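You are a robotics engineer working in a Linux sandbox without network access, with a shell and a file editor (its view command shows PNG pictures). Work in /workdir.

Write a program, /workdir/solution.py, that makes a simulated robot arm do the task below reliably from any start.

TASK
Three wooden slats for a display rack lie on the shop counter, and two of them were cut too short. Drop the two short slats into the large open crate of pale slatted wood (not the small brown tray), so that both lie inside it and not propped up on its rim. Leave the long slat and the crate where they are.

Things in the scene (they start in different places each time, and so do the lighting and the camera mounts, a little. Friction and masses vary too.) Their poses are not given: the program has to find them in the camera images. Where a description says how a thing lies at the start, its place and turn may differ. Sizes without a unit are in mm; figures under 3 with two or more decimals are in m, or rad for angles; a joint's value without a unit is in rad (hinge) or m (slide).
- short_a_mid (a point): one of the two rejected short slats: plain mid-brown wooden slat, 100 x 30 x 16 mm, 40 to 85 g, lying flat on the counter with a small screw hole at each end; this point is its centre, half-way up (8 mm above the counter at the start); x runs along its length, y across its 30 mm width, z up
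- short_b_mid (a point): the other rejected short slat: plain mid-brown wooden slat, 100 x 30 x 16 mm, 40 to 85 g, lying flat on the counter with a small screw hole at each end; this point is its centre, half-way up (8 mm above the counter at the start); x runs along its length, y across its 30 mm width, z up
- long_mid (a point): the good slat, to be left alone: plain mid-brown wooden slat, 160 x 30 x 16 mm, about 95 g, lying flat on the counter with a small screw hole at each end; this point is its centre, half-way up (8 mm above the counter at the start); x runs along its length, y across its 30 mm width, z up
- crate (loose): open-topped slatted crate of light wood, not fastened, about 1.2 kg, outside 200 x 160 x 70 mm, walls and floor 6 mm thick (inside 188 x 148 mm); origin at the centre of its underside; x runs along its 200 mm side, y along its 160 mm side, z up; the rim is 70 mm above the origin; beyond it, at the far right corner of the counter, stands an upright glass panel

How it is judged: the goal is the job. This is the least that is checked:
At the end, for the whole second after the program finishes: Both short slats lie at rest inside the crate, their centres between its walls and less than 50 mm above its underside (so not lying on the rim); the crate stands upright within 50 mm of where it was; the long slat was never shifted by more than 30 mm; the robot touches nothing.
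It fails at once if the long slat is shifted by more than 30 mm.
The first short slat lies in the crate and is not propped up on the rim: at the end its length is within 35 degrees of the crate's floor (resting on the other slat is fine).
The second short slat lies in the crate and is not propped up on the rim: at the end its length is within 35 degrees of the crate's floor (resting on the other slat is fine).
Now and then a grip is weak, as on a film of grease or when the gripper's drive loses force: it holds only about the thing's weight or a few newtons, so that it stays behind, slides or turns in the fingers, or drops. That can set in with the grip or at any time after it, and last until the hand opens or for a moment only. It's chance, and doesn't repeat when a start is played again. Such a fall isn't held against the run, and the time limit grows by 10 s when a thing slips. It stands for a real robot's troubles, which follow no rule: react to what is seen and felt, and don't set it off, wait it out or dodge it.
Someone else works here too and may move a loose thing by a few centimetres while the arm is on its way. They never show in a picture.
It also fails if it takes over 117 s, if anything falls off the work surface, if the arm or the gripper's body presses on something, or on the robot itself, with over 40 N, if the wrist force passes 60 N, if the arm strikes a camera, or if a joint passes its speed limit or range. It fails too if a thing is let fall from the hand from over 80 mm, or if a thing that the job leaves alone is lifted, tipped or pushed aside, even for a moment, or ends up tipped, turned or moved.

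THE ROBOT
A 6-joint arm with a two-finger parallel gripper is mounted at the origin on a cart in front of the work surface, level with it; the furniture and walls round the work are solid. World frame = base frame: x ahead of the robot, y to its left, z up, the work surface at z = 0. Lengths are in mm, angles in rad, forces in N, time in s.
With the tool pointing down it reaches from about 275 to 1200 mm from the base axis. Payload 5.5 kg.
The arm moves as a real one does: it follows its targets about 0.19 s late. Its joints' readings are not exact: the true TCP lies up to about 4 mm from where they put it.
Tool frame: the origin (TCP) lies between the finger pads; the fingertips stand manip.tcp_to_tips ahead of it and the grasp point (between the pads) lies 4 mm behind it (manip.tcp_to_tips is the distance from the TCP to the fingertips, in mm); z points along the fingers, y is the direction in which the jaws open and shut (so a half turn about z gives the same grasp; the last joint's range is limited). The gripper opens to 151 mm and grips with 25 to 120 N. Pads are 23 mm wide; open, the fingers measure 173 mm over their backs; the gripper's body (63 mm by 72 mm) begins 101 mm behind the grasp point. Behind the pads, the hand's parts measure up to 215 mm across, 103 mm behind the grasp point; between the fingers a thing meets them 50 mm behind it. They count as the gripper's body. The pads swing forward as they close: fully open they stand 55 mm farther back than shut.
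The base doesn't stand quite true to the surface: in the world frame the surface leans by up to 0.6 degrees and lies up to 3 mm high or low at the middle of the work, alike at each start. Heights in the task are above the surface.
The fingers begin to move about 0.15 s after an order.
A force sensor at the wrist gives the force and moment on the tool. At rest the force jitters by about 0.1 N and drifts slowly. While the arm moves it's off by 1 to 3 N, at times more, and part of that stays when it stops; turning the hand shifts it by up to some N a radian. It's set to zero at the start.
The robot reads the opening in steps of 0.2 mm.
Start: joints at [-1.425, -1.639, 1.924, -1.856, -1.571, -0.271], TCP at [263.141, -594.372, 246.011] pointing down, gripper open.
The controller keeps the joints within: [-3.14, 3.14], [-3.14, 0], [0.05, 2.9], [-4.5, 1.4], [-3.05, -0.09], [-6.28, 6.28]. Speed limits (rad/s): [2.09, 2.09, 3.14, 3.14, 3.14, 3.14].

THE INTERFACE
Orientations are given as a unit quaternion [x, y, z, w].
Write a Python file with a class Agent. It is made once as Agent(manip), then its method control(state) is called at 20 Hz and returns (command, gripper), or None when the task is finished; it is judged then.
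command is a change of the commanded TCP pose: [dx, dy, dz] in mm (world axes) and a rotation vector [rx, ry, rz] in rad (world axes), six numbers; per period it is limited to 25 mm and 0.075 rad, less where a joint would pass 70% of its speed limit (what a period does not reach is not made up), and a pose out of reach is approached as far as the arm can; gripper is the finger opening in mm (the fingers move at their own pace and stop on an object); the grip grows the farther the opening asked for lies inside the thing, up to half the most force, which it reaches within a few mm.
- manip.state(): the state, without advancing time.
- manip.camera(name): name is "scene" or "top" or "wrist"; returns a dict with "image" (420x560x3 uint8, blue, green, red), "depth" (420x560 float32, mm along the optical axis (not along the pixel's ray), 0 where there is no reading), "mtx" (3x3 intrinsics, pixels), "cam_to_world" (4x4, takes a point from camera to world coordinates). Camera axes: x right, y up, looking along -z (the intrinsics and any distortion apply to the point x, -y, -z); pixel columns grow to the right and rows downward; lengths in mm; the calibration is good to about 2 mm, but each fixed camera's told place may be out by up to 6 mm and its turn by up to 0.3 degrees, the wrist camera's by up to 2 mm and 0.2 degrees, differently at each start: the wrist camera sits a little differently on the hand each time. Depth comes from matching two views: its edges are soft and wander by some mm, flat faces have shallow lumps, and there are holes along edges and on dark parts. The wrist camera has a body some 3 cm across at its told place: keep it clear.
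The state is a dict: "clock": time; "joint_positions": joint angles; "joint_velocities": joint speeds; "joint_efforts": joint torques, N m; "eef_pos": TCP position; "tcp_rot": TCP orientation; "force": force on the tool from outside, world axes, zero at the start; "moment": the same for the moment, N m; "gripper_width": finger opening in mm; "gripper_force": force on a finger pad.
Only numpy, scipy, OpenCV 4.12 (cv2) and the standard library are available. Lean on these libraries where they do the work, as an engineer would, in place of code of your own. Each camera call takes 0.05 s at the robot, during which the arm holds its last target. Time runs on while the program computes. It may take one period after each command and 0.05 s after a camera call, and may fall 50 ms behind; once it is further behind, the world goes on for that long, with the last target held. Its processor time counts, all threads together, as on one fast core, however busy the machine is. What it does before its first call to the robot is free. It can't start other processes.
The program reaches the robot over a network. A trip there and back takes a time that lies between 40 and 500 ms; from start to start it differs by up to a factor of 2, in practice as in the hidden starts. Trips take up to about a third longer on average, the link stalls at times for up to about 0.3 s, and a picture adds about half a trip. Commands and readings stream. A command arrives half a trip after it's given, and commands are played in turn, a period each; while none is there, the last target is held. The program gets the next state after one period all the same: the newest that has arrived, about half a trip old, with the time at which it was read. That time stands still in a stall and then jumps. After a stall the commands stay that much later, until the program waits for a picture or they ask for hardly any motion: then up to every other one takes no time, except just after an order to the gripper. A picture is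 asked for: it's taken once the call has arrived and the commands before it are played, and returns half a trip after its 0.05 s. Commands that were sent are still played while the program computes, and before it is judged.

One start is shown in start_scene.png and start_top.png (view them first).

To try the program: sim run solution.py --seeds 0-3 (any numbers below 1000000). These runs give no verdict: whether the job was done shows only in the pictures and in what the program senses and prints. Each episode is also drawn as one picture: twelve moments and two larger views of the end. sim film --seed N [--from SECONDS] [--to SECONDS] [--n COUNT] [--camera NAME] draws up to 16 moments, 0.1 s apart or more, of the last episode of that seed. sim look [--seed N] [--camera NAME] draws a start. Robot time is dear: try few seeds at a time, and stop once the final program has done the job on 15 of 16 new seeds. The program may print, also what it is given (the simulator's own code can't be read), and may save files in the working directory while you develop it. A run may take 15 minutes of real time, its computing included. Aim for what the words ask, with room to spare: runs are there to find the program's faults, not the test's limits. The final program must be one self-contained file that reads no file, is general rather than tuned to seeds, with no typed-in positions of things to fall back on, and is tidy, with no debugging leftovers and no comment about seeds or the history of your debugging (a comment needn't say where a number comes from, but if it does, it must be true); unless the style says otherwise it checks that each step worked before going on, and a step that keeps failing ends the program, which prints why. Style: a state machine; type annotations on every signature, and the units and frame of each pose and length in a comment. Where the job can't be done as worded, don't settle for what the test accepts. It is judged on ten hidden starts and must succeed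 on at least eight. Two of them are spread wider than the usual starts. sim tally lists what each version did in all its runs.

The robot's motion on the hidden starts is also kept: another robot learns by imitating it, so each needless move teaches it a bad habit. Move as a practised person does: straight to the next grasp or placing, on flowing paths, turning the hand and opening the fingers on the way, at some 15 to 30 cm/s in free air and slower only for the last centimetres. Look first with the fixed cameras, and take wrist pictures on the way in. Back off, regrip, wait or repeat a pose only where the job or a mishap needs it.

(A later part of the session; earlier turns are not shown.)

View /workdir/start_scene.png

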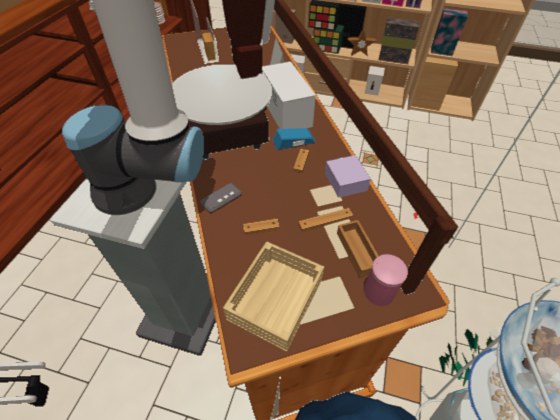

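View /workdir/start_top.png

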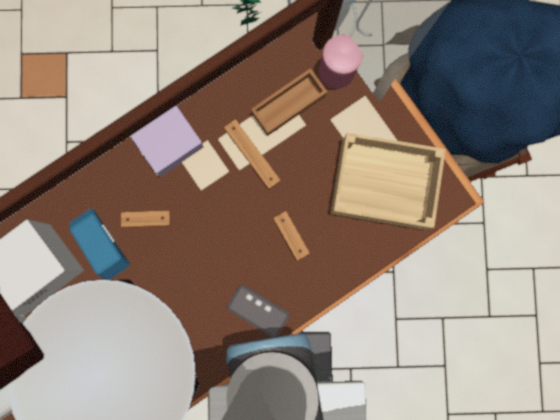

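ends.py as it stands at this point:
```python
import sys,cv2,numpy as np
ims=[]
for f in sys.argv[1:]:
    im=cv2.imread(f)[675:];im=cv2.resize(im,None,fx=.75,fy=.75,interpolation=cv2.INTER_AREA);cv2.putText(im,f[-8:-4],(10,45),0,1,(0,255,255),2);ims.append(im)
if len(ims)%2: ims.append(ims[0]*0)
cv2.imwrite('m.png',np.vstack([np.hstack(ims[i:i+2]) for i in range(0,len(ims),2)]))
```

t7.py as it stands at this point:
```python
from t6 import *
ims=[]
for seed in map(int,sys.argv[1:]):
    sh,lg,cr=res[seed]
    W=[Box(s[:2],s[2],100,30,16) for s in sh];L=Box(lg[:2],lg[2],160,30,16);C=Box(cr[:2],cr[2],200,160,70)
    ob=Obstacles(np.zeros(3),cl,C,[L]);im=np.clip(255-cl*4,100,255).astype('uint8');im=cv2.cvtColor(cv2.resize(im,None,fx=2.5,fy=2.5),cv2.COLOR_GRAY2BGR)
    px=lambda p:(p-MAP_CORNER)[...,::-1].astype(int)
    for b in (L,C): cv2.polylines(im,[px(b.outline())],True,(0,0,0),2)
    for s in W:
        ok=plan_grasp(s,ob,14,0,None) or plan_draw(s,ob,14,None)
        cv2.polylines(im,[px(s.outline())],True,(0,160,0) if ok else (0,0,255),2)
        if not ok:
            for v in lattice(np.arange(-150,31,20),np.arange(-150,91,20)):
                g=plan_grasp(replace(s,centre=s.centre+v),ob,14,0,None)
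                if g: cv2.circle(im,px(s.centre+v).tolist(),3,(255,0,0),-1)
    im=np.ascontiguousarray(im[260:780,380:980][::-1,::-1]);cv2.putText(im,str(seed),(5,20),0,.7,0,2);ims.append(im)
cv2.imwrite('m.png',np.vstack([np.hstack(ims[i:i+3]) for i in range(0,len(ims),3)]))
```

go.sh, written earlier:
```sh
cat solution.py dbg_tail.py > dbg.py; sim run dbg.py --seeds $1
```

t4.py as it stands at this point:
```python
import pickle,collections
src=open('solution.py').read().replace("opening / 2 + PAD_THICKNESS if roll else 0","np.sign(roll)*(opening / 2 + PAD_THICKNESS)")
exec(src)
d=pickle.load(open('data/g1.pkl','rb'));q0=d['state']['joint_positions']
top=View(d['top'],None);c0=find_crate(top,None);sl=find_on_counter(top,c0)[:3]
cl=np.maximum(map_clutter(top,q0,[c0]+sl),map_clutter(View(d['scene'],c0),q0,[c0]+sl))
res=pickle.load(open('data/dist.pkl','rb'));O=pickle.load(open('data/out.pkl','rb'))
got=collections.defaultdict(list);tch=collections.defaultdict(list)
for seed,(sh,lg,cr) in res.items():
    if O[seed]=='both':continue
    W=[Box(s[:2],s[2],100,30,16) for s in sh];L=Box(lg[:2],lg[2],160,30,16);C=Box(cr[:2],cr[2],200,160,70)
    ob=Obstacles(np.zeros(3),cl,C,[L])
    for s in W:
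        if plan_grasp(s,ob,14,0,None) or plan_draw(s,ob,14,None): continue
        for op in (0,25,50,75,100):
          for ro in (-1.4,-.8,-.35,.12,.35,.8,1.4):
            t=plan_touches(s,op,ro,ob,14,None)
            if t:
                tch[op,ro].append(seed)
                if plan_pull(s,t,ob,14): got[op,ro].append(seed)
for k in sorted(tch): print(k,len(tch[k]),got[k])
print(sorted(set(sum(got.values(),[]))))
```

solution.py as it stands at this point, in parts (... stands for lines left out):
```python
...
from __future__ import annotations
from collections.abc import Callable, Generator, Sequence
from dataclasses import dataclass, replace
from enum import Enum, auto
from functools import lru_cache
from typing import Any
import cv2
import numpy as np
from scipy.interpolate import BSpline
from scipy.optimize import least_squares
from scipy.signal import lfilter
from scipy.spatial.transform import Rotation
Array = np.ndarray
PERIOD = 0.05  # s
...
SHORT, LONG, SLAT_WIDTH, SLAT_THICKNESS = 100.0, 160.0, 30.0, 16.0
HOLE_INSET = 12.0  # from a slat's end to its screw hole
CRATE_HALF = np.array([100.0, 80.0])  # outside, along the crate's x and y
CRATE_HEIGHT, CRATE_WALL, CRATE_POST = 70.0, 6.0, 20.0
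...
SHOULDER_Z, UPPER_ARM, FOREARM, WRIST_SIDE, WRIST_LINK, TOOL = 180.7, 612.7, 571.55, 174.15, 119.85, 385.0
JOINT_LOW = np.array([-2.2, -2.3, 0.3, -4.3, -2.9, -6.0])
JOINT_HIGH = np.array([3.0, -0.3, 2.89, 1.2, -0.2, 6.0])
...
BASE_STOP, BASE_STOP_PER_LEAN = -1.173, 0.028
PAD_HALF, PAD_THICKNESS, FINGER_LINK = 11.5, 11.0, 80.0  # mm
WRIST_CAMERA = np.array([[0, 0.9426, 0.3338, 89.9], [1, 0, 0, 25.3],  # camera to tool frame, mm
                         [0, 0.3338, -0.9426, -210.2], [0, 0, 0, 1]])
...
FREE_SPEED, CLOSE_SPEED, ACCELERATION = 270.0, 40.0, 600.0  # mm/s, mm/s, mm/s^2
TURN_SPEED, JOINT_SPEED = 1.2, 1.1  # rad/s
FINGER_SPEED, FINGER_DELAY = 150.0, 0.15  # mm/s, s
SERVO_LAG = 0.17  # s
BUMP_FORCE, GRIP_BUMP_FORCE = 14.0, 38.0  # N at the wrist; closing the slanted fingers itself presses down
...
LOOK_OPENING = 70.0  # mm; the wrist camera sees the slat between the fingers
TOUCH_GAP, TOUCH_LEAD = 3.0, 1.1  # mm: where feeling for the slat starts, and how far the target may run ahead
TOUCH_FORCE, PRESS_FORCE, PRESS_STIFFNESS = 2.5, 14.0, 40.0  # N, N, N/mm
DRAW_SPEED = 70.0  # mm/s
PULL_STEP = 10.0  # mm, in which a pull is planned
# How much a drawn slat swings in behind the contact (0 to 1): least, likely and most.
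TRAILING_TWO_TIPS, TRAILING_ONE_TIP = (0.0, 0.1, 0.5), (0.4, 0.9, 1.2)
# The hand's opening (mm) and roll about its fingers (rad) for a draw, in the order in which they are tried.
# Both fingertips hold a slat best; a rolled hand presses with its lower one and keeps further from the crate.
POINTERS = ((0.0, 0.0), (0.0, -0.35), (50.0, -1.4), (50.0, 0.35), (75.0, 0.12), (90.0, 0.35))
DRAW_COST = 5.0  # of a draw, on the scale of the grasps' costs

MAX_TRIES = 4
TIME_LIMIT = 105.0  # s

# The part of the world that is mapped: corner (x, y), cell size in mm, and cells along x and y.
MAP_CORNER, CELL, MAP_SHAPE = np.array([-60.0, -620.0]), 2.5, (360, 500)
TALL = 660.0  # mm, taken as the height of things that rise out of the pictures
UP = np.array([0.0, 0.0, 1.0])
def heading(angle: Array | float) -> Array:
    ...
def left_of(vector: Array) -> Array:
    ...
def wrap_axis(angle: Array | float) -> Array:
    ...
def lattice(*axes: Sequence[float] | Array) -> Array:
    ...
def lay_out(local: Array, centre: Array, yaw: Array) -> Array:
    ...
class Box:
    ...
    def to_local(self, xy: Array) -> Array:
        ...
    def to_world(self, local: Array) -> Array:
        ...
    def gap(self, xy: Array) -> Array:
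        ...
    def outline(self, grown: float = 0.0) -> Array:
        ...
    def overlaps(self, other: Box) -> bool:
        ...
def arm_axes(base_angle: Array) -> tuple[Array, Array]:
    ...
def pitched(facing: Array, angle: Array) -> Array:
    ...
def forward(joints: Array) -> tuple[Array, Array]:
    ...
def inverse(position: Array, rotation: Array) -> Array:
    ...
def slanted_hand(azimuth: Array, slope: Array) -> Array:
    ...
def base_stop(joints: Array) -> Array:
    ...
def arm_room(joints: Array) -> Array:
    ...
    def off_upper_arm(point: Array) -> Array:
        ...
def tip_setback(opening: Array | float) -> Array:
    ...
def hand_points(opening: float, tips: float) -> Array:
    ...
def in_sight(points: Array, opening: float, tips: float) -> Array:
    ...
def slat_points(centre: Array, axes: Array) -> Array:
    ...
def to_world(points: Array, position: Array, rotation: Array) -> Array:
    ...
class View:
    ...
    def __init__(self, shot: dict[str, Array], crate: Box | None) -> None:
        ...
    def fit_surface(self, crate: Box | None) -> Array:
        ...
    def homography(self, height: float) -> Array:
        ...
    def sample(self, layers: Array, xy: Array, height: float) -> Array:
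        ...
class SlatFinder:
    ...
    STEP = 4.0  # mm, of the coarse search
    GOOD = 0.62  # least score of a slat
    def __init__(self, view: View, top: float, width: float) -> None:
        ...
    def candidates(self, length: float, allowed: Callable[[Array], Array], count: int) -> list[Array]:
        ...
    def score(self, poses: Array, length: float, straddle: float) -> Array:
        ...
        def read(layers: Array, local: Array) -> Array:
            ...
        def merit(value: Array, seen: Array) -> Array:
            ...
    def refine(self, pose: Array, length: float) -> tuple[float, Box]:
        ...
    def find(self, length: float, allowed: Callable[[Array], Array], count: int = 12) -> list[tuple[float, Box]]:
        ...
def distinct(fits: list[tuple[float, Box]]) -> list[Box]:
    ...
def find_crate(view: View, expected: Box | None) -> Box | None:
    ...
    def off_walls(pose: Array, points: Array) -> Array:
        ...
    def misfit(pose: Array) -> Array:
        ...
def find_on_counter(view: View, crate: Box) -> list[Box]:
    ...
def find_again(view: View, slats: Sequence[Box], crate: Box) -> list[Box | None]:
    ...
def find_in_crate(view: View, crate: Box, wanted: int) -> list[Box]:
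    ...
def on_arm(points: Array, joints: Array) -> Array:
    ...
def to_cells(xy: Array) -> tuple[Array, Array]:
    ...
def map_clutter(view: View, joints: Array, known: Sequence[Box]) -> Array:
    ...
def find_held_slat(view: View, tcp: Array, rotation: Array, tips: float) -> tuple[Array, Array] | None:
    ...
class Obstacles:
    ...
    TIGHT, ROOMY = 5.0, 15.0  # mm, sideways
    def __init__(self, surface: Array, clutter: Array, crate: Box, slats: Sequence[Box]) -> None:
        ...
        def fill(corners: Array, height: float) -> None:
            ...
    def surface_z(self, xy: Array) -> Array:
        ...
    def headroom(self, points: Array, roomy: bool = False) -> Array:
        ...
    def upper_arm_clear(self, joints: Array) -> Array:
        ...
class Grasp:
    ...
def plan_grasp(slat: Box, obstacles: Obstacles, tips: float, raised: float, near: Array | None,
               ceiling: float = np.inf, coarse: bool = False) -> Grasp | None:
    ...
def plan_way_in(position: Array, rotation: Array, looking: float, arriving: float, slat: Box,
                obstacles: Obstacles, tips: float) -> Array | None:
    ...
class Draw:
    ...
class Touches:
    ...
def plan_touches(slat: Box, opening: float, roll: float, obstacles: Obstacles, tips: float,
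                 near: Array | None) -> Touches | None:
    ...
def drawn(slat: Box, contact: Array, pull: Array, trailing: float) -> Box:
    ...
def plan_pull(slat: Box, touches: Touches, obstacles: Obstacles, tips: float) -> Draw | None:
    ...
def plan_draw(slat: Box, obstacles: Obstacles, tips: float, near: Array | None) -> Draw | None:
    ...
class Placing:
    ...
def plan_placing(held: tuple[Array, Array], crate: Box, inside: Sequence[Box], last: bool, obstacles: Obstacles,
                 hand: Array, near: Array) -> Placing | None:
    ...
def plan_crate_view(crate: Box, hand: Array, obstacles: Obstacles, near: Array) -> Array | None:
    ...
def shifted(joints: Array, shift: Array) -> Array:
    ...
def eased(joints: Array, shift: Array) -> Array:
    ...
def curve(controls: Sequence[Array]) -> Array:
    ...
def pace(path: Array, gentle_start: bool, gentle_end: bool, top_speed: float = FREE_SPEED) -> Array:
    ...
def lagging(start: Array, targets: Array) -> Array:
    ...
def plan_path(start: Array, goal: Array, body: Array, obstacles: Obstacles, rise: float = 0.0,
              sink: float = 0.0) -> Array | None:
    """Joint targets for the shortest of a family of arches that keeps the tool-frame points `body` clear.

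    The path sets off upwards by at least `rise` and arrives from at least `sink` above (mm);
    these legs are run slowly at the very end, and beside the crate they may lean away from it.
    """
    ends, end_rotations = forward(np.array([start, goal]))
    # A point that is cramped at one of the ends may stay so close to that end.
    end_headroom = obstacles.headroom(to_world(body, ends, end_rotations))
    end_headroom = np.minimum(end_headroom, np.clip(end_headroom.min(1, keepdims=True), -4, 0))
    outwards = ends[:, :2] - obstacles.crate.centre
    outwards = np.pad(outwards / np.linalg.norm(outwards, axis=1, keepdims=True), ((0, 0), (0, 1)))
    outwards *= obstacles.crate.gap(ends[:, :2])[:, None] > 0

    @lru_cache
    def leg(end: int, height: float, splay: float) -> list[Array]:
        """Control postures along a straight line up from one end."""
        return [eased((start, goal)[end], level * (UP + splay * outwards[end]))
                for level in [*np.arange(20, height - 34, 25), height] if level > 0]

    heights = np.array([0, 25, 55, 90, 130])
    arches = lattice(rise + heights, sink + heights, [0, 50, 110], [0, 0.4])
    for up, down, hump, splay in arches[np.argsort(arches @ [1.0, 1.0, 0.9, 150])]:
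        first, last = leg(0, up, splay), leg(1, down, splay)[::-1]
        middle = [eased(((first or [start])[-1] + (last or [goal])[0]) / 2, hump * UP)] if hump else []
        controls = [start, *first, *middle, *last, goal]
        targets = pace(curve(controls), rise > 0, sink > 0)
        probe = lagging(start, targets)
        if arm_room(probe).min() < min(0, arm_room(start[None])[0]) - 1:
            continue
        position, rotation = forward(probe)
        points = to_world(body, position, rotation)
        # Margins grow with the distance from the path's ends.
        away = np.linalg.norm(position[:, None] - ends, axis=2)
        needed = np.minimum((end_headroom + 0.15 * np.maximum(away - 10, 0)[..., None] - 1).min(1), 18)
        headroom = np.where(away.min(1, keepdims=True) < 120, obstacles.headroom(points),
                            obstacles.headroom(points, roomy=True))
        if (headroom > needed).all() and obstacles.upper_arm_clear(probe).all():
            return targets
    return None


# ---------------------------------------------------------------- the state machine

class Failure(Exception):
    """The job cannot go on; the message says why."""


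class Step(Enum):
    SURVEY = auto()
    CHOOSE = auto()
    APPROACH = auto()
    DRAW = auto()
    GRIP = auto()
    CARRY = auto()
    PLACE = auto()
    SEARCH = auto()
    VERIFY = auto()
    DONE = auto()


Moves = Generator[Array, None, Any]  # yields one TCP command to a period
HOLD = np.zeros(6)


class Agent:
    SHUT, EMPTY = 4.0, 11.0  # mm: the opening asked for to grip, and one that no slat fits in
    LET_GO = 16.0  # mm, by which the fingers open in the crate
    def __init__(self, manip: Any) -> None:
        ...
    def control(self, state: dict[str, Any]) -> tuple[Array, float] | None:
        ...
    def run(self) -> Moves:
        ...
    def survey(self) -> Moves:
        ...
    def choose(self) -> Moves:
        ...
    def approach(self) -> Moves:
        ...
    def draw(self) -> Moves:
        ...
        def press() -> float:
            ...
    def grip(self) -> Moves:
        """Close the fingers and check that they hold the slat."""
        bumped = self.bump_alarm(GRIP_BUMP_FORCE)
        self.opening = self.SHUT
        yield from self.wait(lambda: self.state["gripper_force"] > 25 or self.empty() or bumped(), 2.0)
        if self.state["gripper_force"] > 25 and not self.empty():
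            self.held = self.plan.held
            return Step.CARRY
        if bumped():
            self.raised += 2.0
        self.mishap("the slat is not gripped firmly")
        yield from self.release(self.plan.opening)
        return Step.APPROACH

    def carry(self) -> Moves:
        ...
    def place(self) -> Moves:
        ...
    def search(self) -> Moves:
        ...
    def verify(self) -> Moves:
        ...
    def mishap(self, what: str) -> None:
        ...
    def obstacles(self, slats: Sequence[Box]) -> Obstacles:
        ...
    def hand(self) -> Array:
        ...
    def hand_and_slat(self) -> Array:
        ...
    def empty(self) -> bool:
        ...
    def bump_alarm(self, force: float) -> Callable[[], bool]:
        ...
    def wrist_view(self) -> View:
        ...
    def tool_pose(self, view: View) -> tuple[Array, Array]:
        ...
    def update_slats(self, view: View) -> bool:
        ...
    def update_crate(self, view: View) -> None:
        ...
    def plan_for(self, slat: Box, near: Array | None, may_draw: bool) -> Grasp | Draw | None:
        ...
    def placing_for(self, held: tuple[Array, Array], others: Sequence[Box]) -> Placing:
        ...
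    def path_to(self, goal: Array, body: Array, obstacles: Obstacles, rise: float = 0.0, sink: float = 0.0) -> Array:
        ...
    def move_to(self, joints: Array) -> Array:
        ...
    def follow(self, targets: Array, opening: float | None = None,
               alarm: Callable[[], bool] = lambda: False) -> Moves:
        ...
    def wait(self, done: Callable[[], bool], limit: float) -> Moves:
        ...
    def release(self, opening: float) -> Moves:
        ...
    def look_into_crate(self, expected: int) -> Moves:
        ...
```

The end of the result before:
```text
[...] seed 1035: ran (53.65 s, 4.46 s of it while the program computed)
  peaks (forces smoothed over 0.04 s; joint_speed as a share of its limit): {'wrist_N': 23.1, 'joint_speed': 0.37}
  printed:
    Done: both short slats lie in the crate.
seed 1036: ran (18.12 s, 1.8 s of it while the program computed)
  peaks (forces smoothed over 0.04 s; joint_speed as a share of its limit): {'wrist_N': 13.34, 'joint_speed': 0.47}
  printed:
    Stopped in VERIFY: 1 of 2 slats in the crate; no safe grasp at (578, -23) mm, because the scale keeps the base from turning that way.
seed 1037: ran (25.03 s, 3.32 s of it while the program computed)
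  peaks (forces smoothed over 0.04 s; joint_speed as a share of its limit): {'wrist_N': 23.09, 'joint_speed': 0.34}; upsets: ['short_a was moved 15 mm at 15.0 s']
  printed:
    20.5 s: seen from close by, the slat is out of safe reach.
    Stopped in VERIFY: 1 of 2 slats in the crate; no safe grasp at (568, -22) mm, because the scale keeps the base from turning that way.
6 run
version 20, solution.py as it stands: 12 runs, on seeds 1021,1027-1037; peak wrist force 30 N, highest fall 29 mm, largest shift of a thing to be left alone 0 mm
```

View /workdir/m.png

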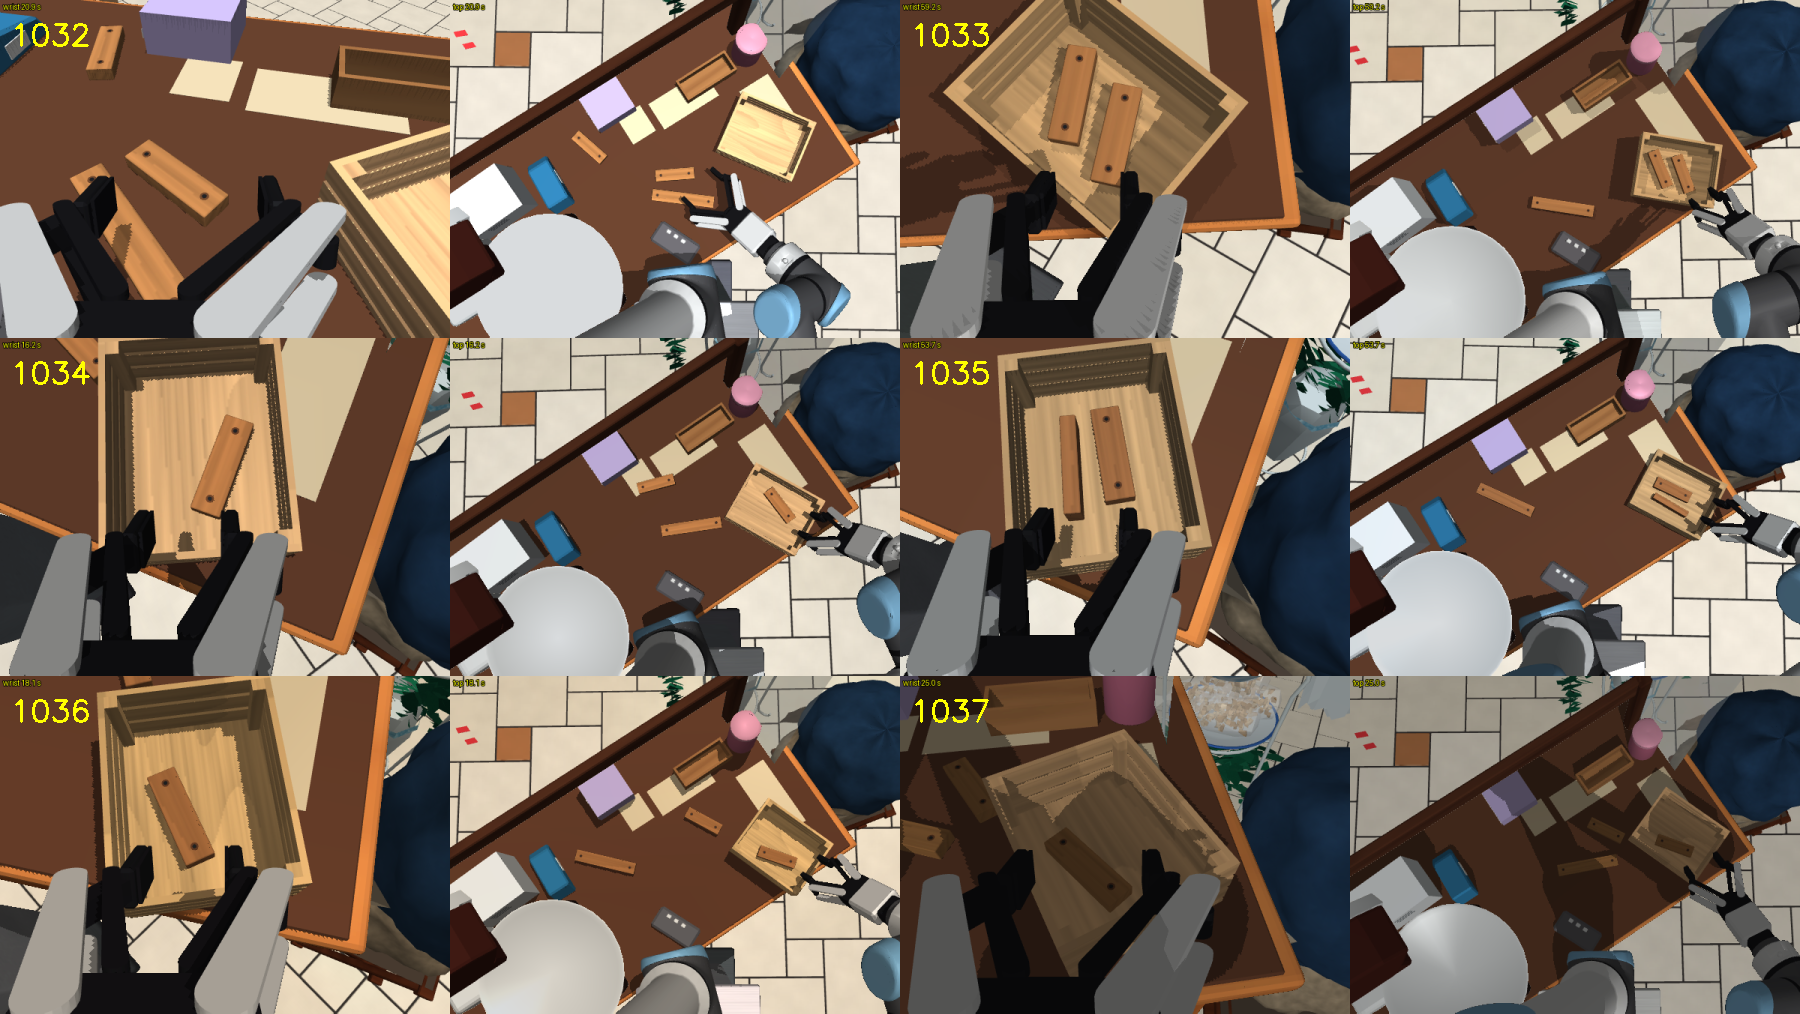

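```bash
cd /workdir && sim run solution.py --seeds 1038-1042 | grep -v drawn; sim tally | tail -1; python3 ends.py $(ls -t pics/film_*_10??.png | head -5 | sort); sim film --seed 1033 --from 42.5 --to 50 --n 16 --camera wrist; cp $(ls -t pics/part_*1033.png | head -1) m2.png
```

View /workdir/m.png

View /workdir/m2.png

```text
seed 1038: ran (8.34 s, 0.94 s of it while the program computed)
  peaks (forces smoothed over 0.04 s; joint_speed as a share of its limit): {'wrist_N': 2.23, 'joint_speed': 0.44}
  printed:
    6.3 s: seen from close by, the slat is out of safe reach.
    Stopped in VERIFY: 0 of 2 slats in the crate; no safe grasp at (536, 169) mm and (461, 275) mm, because the scale keeps the base from turning that way.
seed 1039: ran (35.83 s, 2.01 s of it while the program computed)
  peaks (forces smoothed over 0.04 s; joint_speed as a share of its limit): {'wrist_N': 52.93, 'joint_speed': 0.38}; upsets: ['short_a was moved 31 mm at 4.6 s']
  printed:
    Done: both short slats lie in the crate.
seed 1040: ran (33.37 s, 1.57 s of it while the program computed)
  peaks (forces smoothed over 0.04 s; joint_speed as a share of its limit): {'wrist_N': 18.98, 'joint_speed': 0.33}
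  printed:
    Done: both short slats lie in the crate.
seed 1041: ran (13.98 s, 0.8 s of it while the program computed)
  peaks (forces smoothed over 0.04 s; joint_speed as a share of its limit): {'wrist_N': 14.61, 'joint_speed': 0.39}; upsets: ['short_a was moved 20 mm at 4.2 s']
  printed:
    Stopped in VERIFY: 1 of 2 slats in the crate; no safe grasp at (587, 59) mm, because the scale keeps the base from turning that way.
seed 1042: ran (16.37 s, 2.23 s of it while the program computed)
  peaks (forces smoothed over 0.04 s; joint_speed as a share of its limit): {'wrist_N': 19.26, 'joint_speed': 0.34}
  printed:
    Stopped in VERIFY: 1 of 2 slats in the crate; no safe grasp at (493, 19) mm, because the scale keeps the base from turning that way.
5 run
version 20, solution.py as it stands: 17 runs, on seeds 1021,1027-1042; peak wrist force 53 N, highest fall 29 mm, largest shift of a thing to be left alone 0 mm
picture: /workdir/pics/part_11_1033.png
```

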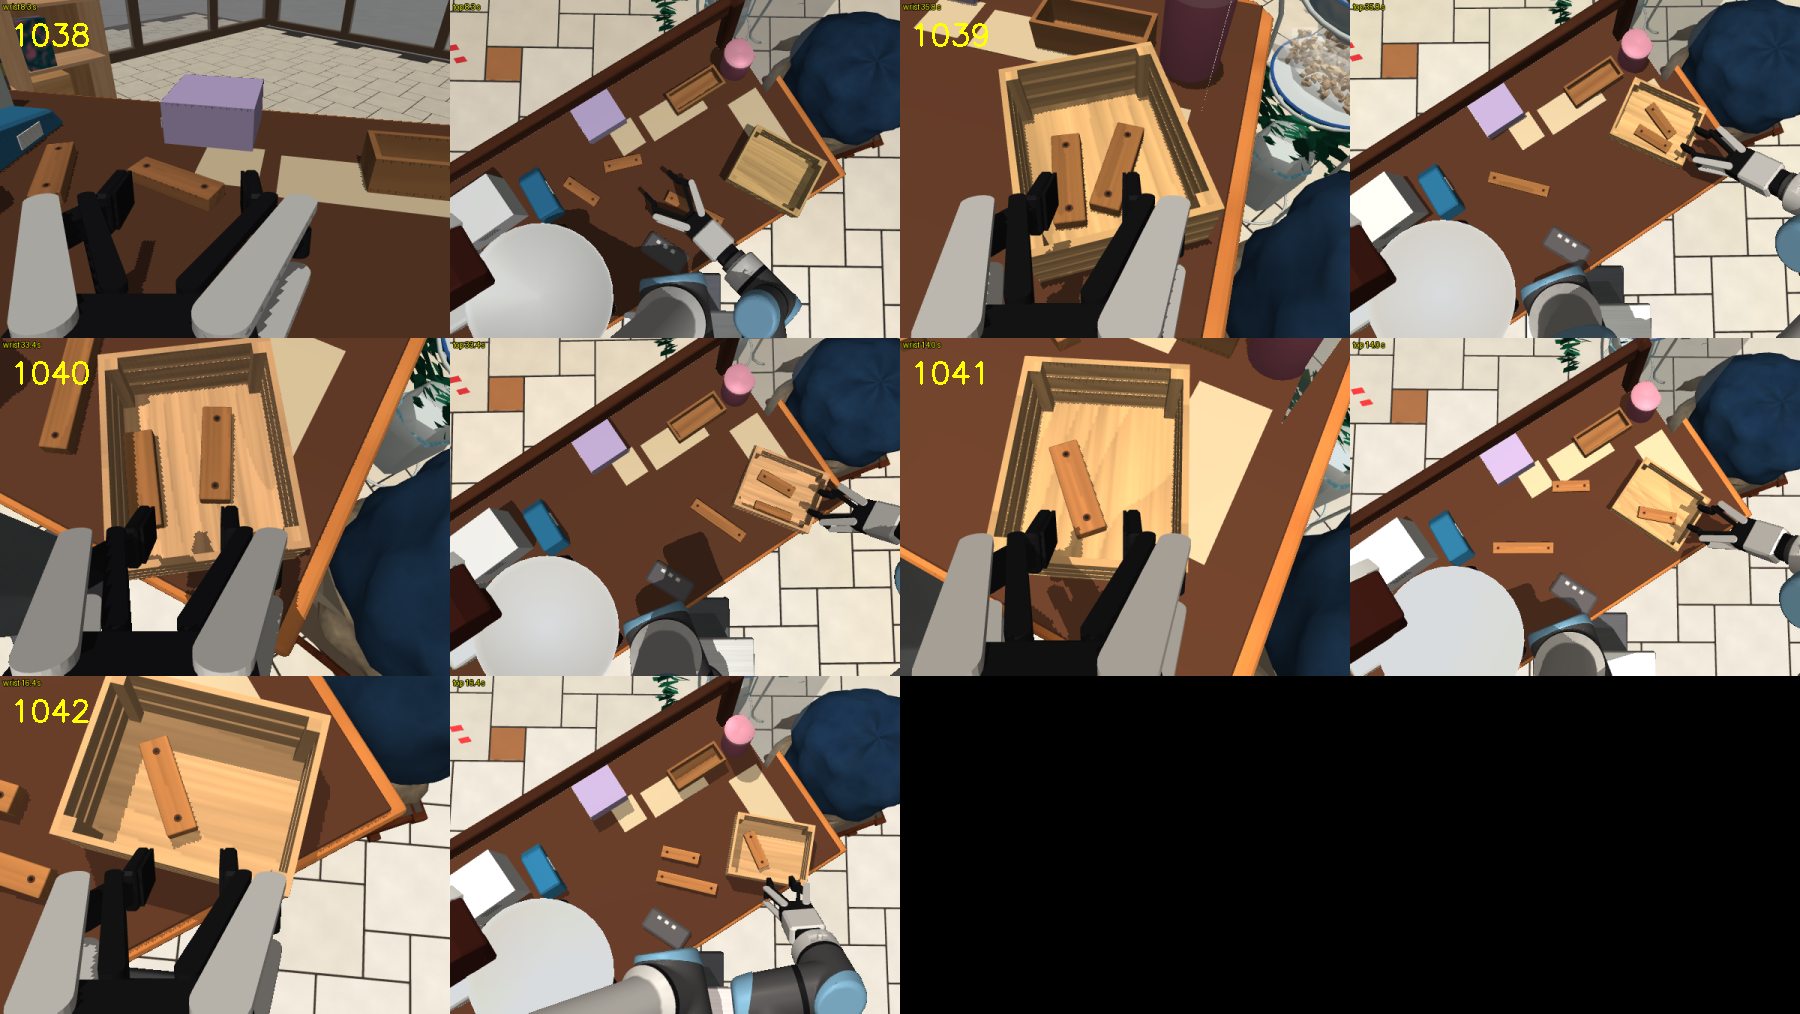

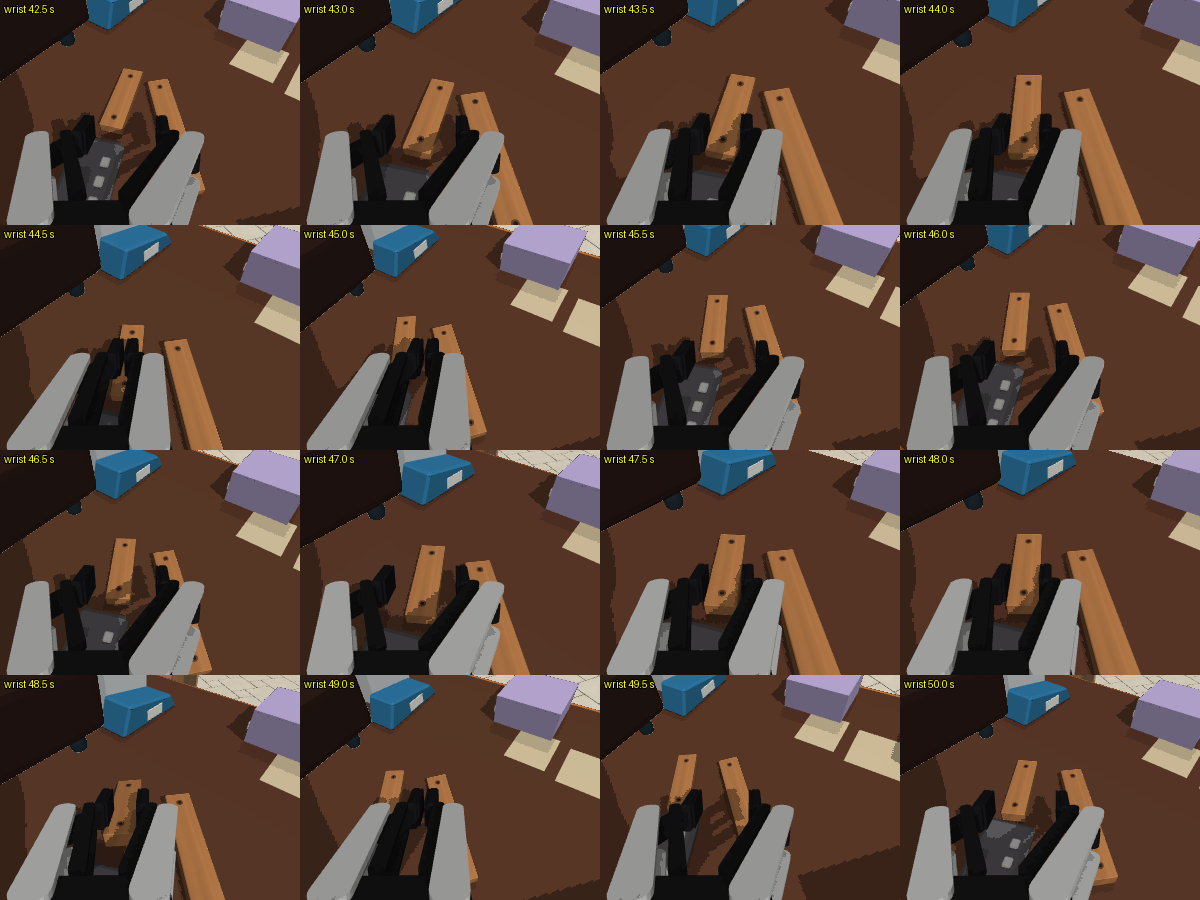

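```bash
cd /workdir && bash go.sh 1039 | cut -c1-230; cat > grab2.py <<'E'
import pickle,time
class Agent:
    def __init__(s,m): s.m=m
    def control(s,st):
        n='data/f%d.pkl'%(time.time_ns()//1000%10**10);pickle.dump(s.m.camera('top'),open(n,'wb'));print(n)
E
sim run grab2.py --seeds 1017,1020,1032,1034,1036,1037,1038,1041,1042 | grep -E "^seed.*ran|data/" | paste - - | awk '{print $2,$NF}' | tee fails.txt
```

```text
seed 1039: ran (36.07 s, 2.11 s of it while the program computed)
  peaks (forces smoothed over 0.04 s; joint_speed as a share of its limit): {'wrist_N': 50.23, 'joint_speed': 0.38}; upsets: ['short_a was moved 31 mm at 4.6 s']
  printed:
    1.43 approach [ 263. -595.  246.] az -146 e 90 room 60 w 151 gf 0 [([510.0, -10.0], 64), ([548.0, 140.0], 105)] in []    
    5.74 grip [511. -26.  25.] az 52 e 26 room 10 w 70 gf 0 [([511.0, -19.0], 64), ([549.0, 129.0], 106)] in []  long [466.3 173.1  74.4]  cost 1.7
    6.58 carry [511. -26.  25.] az 52 e 26 room 10 w 29 gf 52 [([511.0, -19.0], 64), ([549.0, 129.0], 106)] in []    
    8.93 place [ 602. -234.  125.] az 40 e 33 room 9 w 29 gf 53 [([549.0, 129.0], 106)] in [] held [-10.  -1.   7.] [ 0.44 -0.14  0.89] plan [-4.  0. 17.]   
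    10.37 approach [ 626. -206.   87.] az 40 e 25 room 6 w 40 gf 0 [([549.0, 129.0], 106)] in [([628.0, -204.0], 48, 22.0)]    
    14.38 draw [522.  79.  40.] az 42 e 16 room 12 w 0 gf 0 [([517.0, 125.0], 104)] in [([628.0, -204.0], 48, 22.0)]  long [466.3 173.1  74.4] pull [-31. -85.   0.] roll 0.34 cost 11.0
    18.83 approach [491.  -6.  36.] az 42 e 16 room 48 w -0 gf 5 [([500.0, 41.0], 83)] in [([628.0, -204.0], 48, 22.0)]    
    21.49 draw [491.   1.  40.] az 50 e 24 room 24 w 43 gf 0 [([487.0, 42.0], 107)] in [([628.0, -204.0], 48, 22.0)]  long [465.8 173.2  74.4] pull [-45. -54.   0.] roll -0.00 cost 9.7
    25.90 approach [446. -53.  36.] az 50 e 24 room 63 w 0 gf 6 [([444.0, -11.0], 103)] in [([628.0, -204.0], 48, 22.0)]    
    28.34 grip [452.  -1.  25.] az 66 e 25 room 8 w 100 gf 0 [([444.0, -10.0], 107)] in [([628.0, -204.0], 48, 22.0)]  long [466.2 173.2  74.9]  cost 3.1
    29.30 carry [452.  -1.  25.] az 66 e 25 room 8 w 34 gf 50 [([444.0, -10.0], 107)] in [([628.0, -204.0], 48, 22.0)]    
    31.72 place [ 584. -189.  126.] az 40 e 33 room 9 w 26 gf 55 [] in [([628.0, -204.0], 48, 22.0)] held [-18.   1.  -3.] [ 0.42 -0.14  0.9 ] plan [-2.  0. 22.]   
    33.17 verify [ 592. -187.   81.] az 40 e 33 room 6 w 38 gf 0 [] in [([628.0, -204.0], 48, 22.0), ([583.0, -196.0], 48, 22.0)]  long [466.2 173.2  74.9]  
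    Done: both short slats lie in the crate.
    data/r5357538669.pkl
seed 1039 drawn, picture: /workdir/pics/film_76_1039.png
1 run
1017: data/f5361235105.pkl
1020: data/f5361058981.pkl
1032: data/f5361117966.pkl
1034: data/f5361171921.pkl
1036: data/f5363279710.pkl
1037: data/f5363387391.pkl
1038: data/f5363388567.pkl
1041: data/f5363239243.pkl
1042: data/f5365042467.pkl
```

```bash
cd /workdir && python3 - <<'E'
import pickle,numpy as np,glob
from solution import forward
np.set_printoptions(precision=1,suppress=True,linewidth=200)
log,p=pickle.load(open('data/r5357538669.pkl','rb'))
F=np.array([np.linalg.norm(s['force']) for s,_,_ in log]);i=F.argmax()
for s,q,w in log[i-14:i+16]: print('%.2f'%s['clock'],np.array(s['force']),np.array(s['eef_pos']),forward(q)[0][0],'w %.1f gf %.0f cmd %.0f'%(s['gripper_width'],s['gripper_force'],w))
E
```

```text
28.86 [ 2.4 -3.3 -2.3] [451.8  -1.4  26.7] [452.3  -0.9  24.5] w 100.1 gf 0 cmd 4
28.89 [ 2.7 -2.7 -2.4] [451.8  -1.1  26.1] [452.3  -0.9  24.5] w 97.5 gf 0 cmd 4
28.93 [ 2.5 -2.7 -2.1] [451.9  -0.9  25.6] [452.3  -0.9  24.5] w 91.0 gf 0 cmd 4
28.99 [ 2.5 -2.8 -2. ] [452.   -0.8  25.1] [452.3  -0.9  24.5] w 81.7 gf 0 cmd 4
29.06 [ 2.3 -2.9 -2. ] [452.   -0.7  24.8] [452.3  -0.9  24.5] w 71.1 gf 0 cmd 4
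29.11 [ 2.  -2.7 -1.6] [452.   -0.6  24.7] [452.3  -0.9  24.5] w 63.1 gf 0 cmd 4
29.14 [ 2.2 -2.8 -1.7] [452.   -0.6  24.6] [452.3  -0.9  24.5] w 57.7 gf 0 cmd 4
29.18 [ 2.1 -3.  -0.1] [452.   -0.6  24.6] [452.3  -0.9  24.5] w 51.1 gf 2 cmd 4
29.25 [ 2.  -3.9 13. ] [452.2  -0.7  24.7] [452.3  -0.9  24.5] w 40.7 gf 13 cmd 4
29.30 [ 2.  -2.  33.7] [452.4  -0.6  25. ] [452.3  -1.   25.3] w 33.9 gf 50 cmd 4
29.35 [ 1.3  0.3 42.5] [452.6  -0.3  25.4] [452.3  -1.   27.3] w 32.4 gf 57 cmd 4
29.40 [ 0.8  1.1 47.6] [452.6  -0.2  25.6] [452.3  -1.1  29.9] w 32.0 gf 59 cmd 4
29.44 [ 1.3  0.9 48.2] [452.7  -0.1  25.6] [452.3  -1.1  32.8] w 31.8 gf 60 cmd 4
29.49 [ 1.2  0.8 48.2] [452.7  -0.1  25.7] [452.3  -1.1  36.3] w 31.8 gf 61 cmd 4
29.56 [ 1.1  1.  48.3] [452.7  -0.1  25.7] [452.4  -1.2  40.3] w 31.8 gf 61 cmd 4
29.59 [ 1.   0.9 48.2] [452.7  -0.1  25.7] [452.4  -1.2  44.9] w 31.8 gf 61 cmd 4
29.64 [ 1.   0.9 48.2] [452.7  -0.1  25.7] [452.4  -1.2  50.2] w 31.8 gf 61 cmd 4
29.70 [ 2.1  1.3 46. ] [452.7  -0.1  25.7] [452.4  -1.2  56.5] w 31.8 gf 59 cmd 4
29.75 [ 2.5  1.2 38.1] [452.7  -0.1  26. ] [452.4  -1.2  63.7] w 31.4 gf 58 cmd 4
29.81 [ 5.2  2.1 27.7] [452.6  -0.1  26.8] [452.4  -1.4  72. ] w 30.1 gf 57 cmd 4
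29.84 [ 4.5  2.2 21.4] [452.5  -0.1  27.5] [452.5  -1.5  81.7] w 29.0 gf 58 cmd 4
29.89 [ 2.7 -1.  12.2] [452.3  -0.2  29. ] [452.6  -1.7  92.9] w 27.2 gf 56 cmd 4
29.95 [ 2.4 -3.1 -3.2] [452.3  -0.5  31.4] [455.7  -5.9 104.4] w 26.2 gf 55 cmd 4
29.98 [ 2.4 -3.1 -2.7] [452.1  -0.7  33. ] [462.  -14.3 112.5] w 26.2 gf 55 cmd 4
30.03 [ 2.6 -3.2 -2.8] [452.1  -0.7  35.9] [469.  -23.8 118.6] w 26.2 gf 55 cmd 4
30.08 [ 2.5 -3.1 -3.1] [452.1  -0.8  39.4] [476.2 -33.7 123.6] w 26.2 gf 55 cmd 4
30.16 [ 1.8 -2.8 -3. ] [452.1  -0.8  45.7] [483.6 -43.8 128.2] w 26.2 gf 55 cmd 4
30.18 [ 2.1 -2.9 -3.1] [452.1  -0.8  48.2] [490.9 -54.1 132.4] w 26.2 gf 55 cmd 4
30.23 [ 2.  -3.3 -3.6] [452.2  -0.9  53.9] [498.5 -64.6 135.4] w 26.2 gf 55 cmd 4
30.25 [ 2.  -3.2 -3.3] [452.2  -0.9  56. ] [506.1 -75.4 137.1] w 26.2 gf 55 cmd 4
```

```bash
cd /workdir && cp solution.py v20.py && python3 - <<'E'
s=open('solution.py').read()
def rep(a,b):
    global s
    assert s.count(a)==1,a
    s=s.replace(a,b)
rep('''        self.opening = self.SHUT
        yield from self.wait(''','''        self.opening = self.SHUT
        # The pads swing forward and down as they close: the hand gives way once they have hold of the slat.
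        span = min(self.plan.opening - 20, self.CLAMPED)
        swing = tip_setback(span) - tip_setback(SLAT_WIDTH - 4)
        for _ in range(round((self.plan.opening - span) / FINGER_SPEED / PERIOD) + 1):
            yield HOLD
        yield self.move_to(shifted(self.joints, -swing * forward(self.joints)[1][0, 2, 2] * UP))
        yield from self.wait(''')
rep('''    LET_GO = 16.0''','''    CLAMPED = 52.0  # mm, the opening from which a slat that lies askew no longer slides on the pads
    LET_GO = 16.0''')
open('solution.py','w').write(s)
E
cat > t7.py <<'E'
import pickle,sys,time
src=open('solution.py').read()
for a,b in zip(sys.argv[1::2],sys.argv[2::2]): assert a in src,a;src=src.replace(a,b)
exec(src)
d=pickle.load(open('data/g1.pkl','rb'));q0=d['state']['joint_positions']
top=View(d['top'],None);c0=find_crate(top,None);sl=find_on_counter(top,c0)[:3]
cl=np.maximum(map_clutter(top,q0,[c0]+sl),map_clutter(View(d['scene'],c0),q0,[c0]+sl))
far=Box(np.array([800.,-550]),0,200,160,70);free=Obstacles(np.zeros(3),cl*0,far,[])
for l in open('fails.txt'):
    seed,f=l.split();v=View(pickle.load(open(f,'rb')),None);C=find_crate(v,None);B=find_on_counter(v,C)
    L=[b for b in B if b.length==160][0];ob=Obstacles(np.zeros(3),cl,C,[L]);r=[]
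    for s in [b for b in B if b.length==100][:2]:
        D=None
        if plan_grasp(s,ob,14,0,None): k='grasp'
        elif D:=plan_draw(s,ob,14,None): k='draw%s'%D.pull[:2].round()
        elif not any(plan_touches(s,o,ro,free,14,None) for o,ro in POINTERS): k='far'
        elif not any(plan_touches(s,o,ro,ob,14,None) for o,ro in POINTERS): k='notouch'
        else: k='nopull'
        r.append((s.centre.round().tolist(),round(np.degrees(s.yaw)),k))
    print(seed,r)
E
export OMP_NUM_THREADS=1 OPENBLAS_NUM_THREADS=1; python3 t7.py; echo; python3 t7.py "145, 120]" "145, 120, 95, 70, -50]"; echo; python3 t7.py "(90.0, 0.35))" "(90.0, 0.35),(80.,-1.4),(50.,-.8),(110.,-1.2),(25.,-1.5))"
```

```text
1017: [([469.0, 22.0], 64, 'draw[-26. -15.]'), ([591.0, 27.0], 48, 'notouch')]
1020: [([415.0, 230.0], 96, 'grasp'), ([566.0, 119.0], 64, 'nopull')]
1032: [([548.0, 285.0], 49, 'far'), ([510.0, 146.0], 99, 'draw[-31. -85.]')]
1034: [([421.0, 172.0], 42, 'grasp'), ([597.0, 91.0], 104, 'far')]
1036: [([579.0, -22.0], 60, 'notouch'), ([534.0, 146.0], 64, 'grasp')]
1037: [([567.0, -12.0], 63, 'draw[-35.  61.]'), ([416.0, 202.0], 104, 'draw[-19. -23.]')]
1038: [([448.0, 275.0], 57, 'nopull'), ([525.0, 170.0], 103, 'draw[-78. -45.]')]
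1041: [([481.0, 102.0], 84, 'grasp'), ([578.0, 61.0], 92, 'nopull')]
1042: [([414.0, 184.0], 72, 'grasp'), ([492.0, 22.0], 78, 'grasp')]

1017: [([469.0, 22.0], 64, 'draw[-26. -15.]'), ([591.0, 27.0], 48, 'notouch')]
1020: [([415.0, 230.0], 96, 'grasp'), ([566.0, 119.0], 64, 'nopull')]
1032: [([548.0, 285.0], 49, 'far'), ([510.0, 146.0], 99, 'draw[-31. -85.]')]
1034: [([421.0, 172.0], 42, 'grasp'), ([597.0, 91.0], 104, 'far')]
1036: [([579.0, -22.0], 60, 'notouch'), ([534.0, 146.0], 64, 'grasp')]
1037: [([567.0, -12.0], 63, 'draw[-35.  61.]'), ([416.0, 202.0], 104, 'draw[-19. -23.]')]
1038: [([448.0, 275.0], 57, 'nopull'), ([525.0, 170.0], 103, 'draw[-78. -45.]')]
1041: [([481.0, 102.0], 84, 'grasp'), ([578.0, 61.0], 92, 'nopull')]
1042: [([414.0, 184.0], 72, 'grasp'), ([492.0, 22.0], 78, 'grasp')]

1017: [([469.0, 22.0], 64, 'draw[-26. -15.]'), ([591.0, 27.0], 48, 'notouch')]
1020: [([415.0, 230.0], 96, 'grasp'), ([566.0, 119.0], 64, 'nopull')]
1032: [([548.0, 285.0], 49, 'far'), ([510.0, 146.0], 99, 'draw[-31. -85.]')]
1034: [([421.0, 172.0], 42, 'grasp'), ([597.0, 91.0], 104, 'far')]
1036: [([579.0, -22.0], 60, 'notouch'), ([534.0, 146.0], 64, 'grasp')]
1037: [([567.0, -12.0], 63, 'draw[-35.  61.]'), ([416.0, 202.0], 104, 'draw[-19. -23.]')]
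1038: [([448.0, 275.0], 57, 'nopull'), ([525.0, 170.0], 103, 'draw[-78. -45.]')]
1041: [([481.0, 102.0], 84, 'grasp'), ([578.0, 61.0], 92, 'nopull')]
1042: [([414.0, 184.0], 72, 'grasp'), ([492.0, 22.0], 78, 'grasp')]
```

```bash
cd /workdir && export OMP_NUM_THREADS=1 OPENBLAS_NUM_THREADS=1; python3 - <<'E'
import pickle
from solution import *
d=pickle.load(open('data/g1.pkl','rb'));q0=d['state']['joint_positions']
top=View(d['top'],None);c0=find_crate(top,None);sl=find_on_counter(top,c0)[:3]
cl=np.maximum(map_clutter(top,q0,[c0]+sl),map_clutter(View(d['scene'],c0),q0,[c0]+sl))
F=dict(l.split() for l in open('fails.txt'))
for seed,at in(('1020:',(566,119)),('1041:',(578,61)),('1038:',(448,275)),('1042:',(492,22))):
    v=View(pickle.load(open(F[seed],'rb')),None);C=find_crate(v,None);B=find_on_counter(v,C)
    L=[b for b in B if b.length==160][0];ob=Obstacles(np.zeros(3),cl,C,[L]);s=min(B,key=lambda b:np.linalg.norm(b.centre-at))
    for op,ro in POINTERS:
            t=plan_touches(s,op,ro,ob,14,None)
            if not t: continue
            ways=sum(plan_way_in(t.position[i]+3*UP,t.rotation[i],70,op,s,ob,14) is not None for i in range(min(8,len(t.position))))
            hand=hand_points(op,14);outline = lattice(np.linspace(-0.5, 0.5, 15) * 100, [-15,15]);o=[];tr=t.trailing
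            for dd in range(-290,-59,20):
                st=10*np.r_[heading(np.radians(dd)),0];able=np.ones(len(t.position),bool);m=g=0;best=9
                for c in range(1,16):
                    mv=t.position+c*st;j=np.nan_to_num(inverse(mv,t.rotation));able&=(arm_room(j)>0)&(ob.headroom(to_world(hand,mv,t.rotation)).min(1)>3)
                    m+=able.any()
                    if ob.tight[to_cells(np.vstack([drawn(s,t.contact[0],c*st[:2],k).to_world(outline) for k in tr]))].max()>8:break
                    g=c
                    if m and c%2:
                        G=plan_grasp(drawn(s,t.contact[0],c*st[:2],tr[1]),ob,14,0,None,9)
                        if G:best=min(best,G.cost)
                if m:o.append('%d:h%d/s%d/%.1f'%(dd,m,g,best))
            print(seed,op,ro,len(t.position),'ways',ways,' '.join(o))
E
```

```text
1020: 0.0 0.0 60 ways 8 -290:h2/s3/9.0 -270:h3/s4/9.0 -250:h4/s12/9.0 -230:h5/s15/9.0 -210:h3/s4/9.0 -190:h4/s3/9.0 -170:h4/s4/9.0 -150:h6/s5/9.0 -130:h8/s8/9.0 -110:h2/s9/9.0 -90:h1/s8/9.0 -70:h1/s8/9.0
1020: 50.0 0.35 60 ways 8 -290:h1/s3/9.0 -270:h2/s4/9.0 -250:h4/s10/9.0 -230:h3/s15/9.0 -210:h3/s4/9.0 -190:h3/s3/9.0 -170:h3/s4/9.0 -150:h5/s5/9.0 -130:h8/s8/9.0 -110:h4/s9/9.0 -90:h3/s8/9.0 -70:h3/s8/9.0
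1020: 75.0 0.12 60 ways 8 -290:h1/s3/9.0 -270:h2/s4/9.0 -250:h5/s10/9.0 -230:h4/s15/9.0 -210:h4/s4/9.0 -190:h3/s3/9.0 -170:h5/s4/9.0 -150:h6/s5/9.0 -130:h9/s8/9.0 -110:h4/s9/9.0 -90:h4/s8/9.0 -70:h3/s8/9.0
1020: 90.0 0.35 60 ways 8 -290:h1/s3/9.0 -270:h2/s5/9.0 -250:h4/s15/9.0 -230:h2/s6/9.0 -210:h2/s4/9.0 -190:h2/s3/9.0 -170:h2/s4/9.0 -150:h3/s5/9.0 -130:h5/s8/9.0 -110:h4/s9/9.0 -90:h3/s8/9.0 -70:h3/s8/9.0
1041: 50.0 -1.4 1 ways 0 -170:h3/s15/0.8 -150:h4/s6/9.0
1038: 0.0 0.0 1 ways 1 
1042: 0.0 0.0 60 ways 4 -290:h2/s15/3.7 -270:h2/s15/3.5 -250:h2/s5/9.0 -230:h2/s3/9.0 -210:h3/s3/9.0 -190:h3/s2/9.0 -170:h4/s3/9.0 -150:h4/s3/9.0 -130:h1/s6/3.8
1042: 0.0 -0.35 50 ways 8 -290:h4/s15/3.8 -270:h6/s15/3.3 -250:h5/s4/3.3 -230:h4/s3/3.3 -210:h3/s2/3.0 -190:h3/s2/3.3 -170:h1/s2/3.3
1042: 50.0 -1.4 60 ways 8 -290:h6/s15/3.8 -270:h4/s15/3.3 -250:h2/s4/3.3 -230:h2/s3/3.3 -210:h2/s2/3.0 -190:h2/s2/3.3 -170:h2/s2/3.3 -150:h4/s3/3.4 -130:h6/s5/9.0 -110:h5/s6/9.0 -90:h3/s6/9.0 -70:h2/s6/9.0
1042: 50.0 0.35 60 ways 8 -290:h6/s15/3.8 -270:h6/s15/3.3 -250:h5/s4/3.3 -230:h4/s3/3.3 -210:h3/s2/3.0 -190:h3/s2/3.3 -170:h3/s2/3.3 -150:h4/s3/3.4 -130:h3/s5/9.0 -110:h2/s6/9.0 -90:h2/s6/9.0 -70:h2/s6/9.0
1042: 75.0 0.12 60 ways 8 -290:h6/s15/3.8 -270:h5/s15/3.3 -250:h5/s4/3.3 -230:h4/s3/3.3 -210:h3/s2/3.0 -190:h3/s2/3.3 -170:h3/s2/3.3 -150:h4/s3/3.4 -130:h2/s5/9.0 -110:h2/s6/9.0 -90:h1/s6/9.0 -70:h1/s6/9.0
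1042: 90.0 0.35 60 ways 8 -290:h7/s15/3.8 -270:h7/s15/3.3 -250:h5/s4/3.3 -230:h4/s3/3.3 -210:h3/s2/3.0 -190:h3/s2/3.3 -170:h3/s2/3.3 -150:h4/s3/3.4 -130:h3/s5/9.0 -110:h2/s6/9.0 -90:h2/s6/9.0 -70:h2/s6/9.0
```

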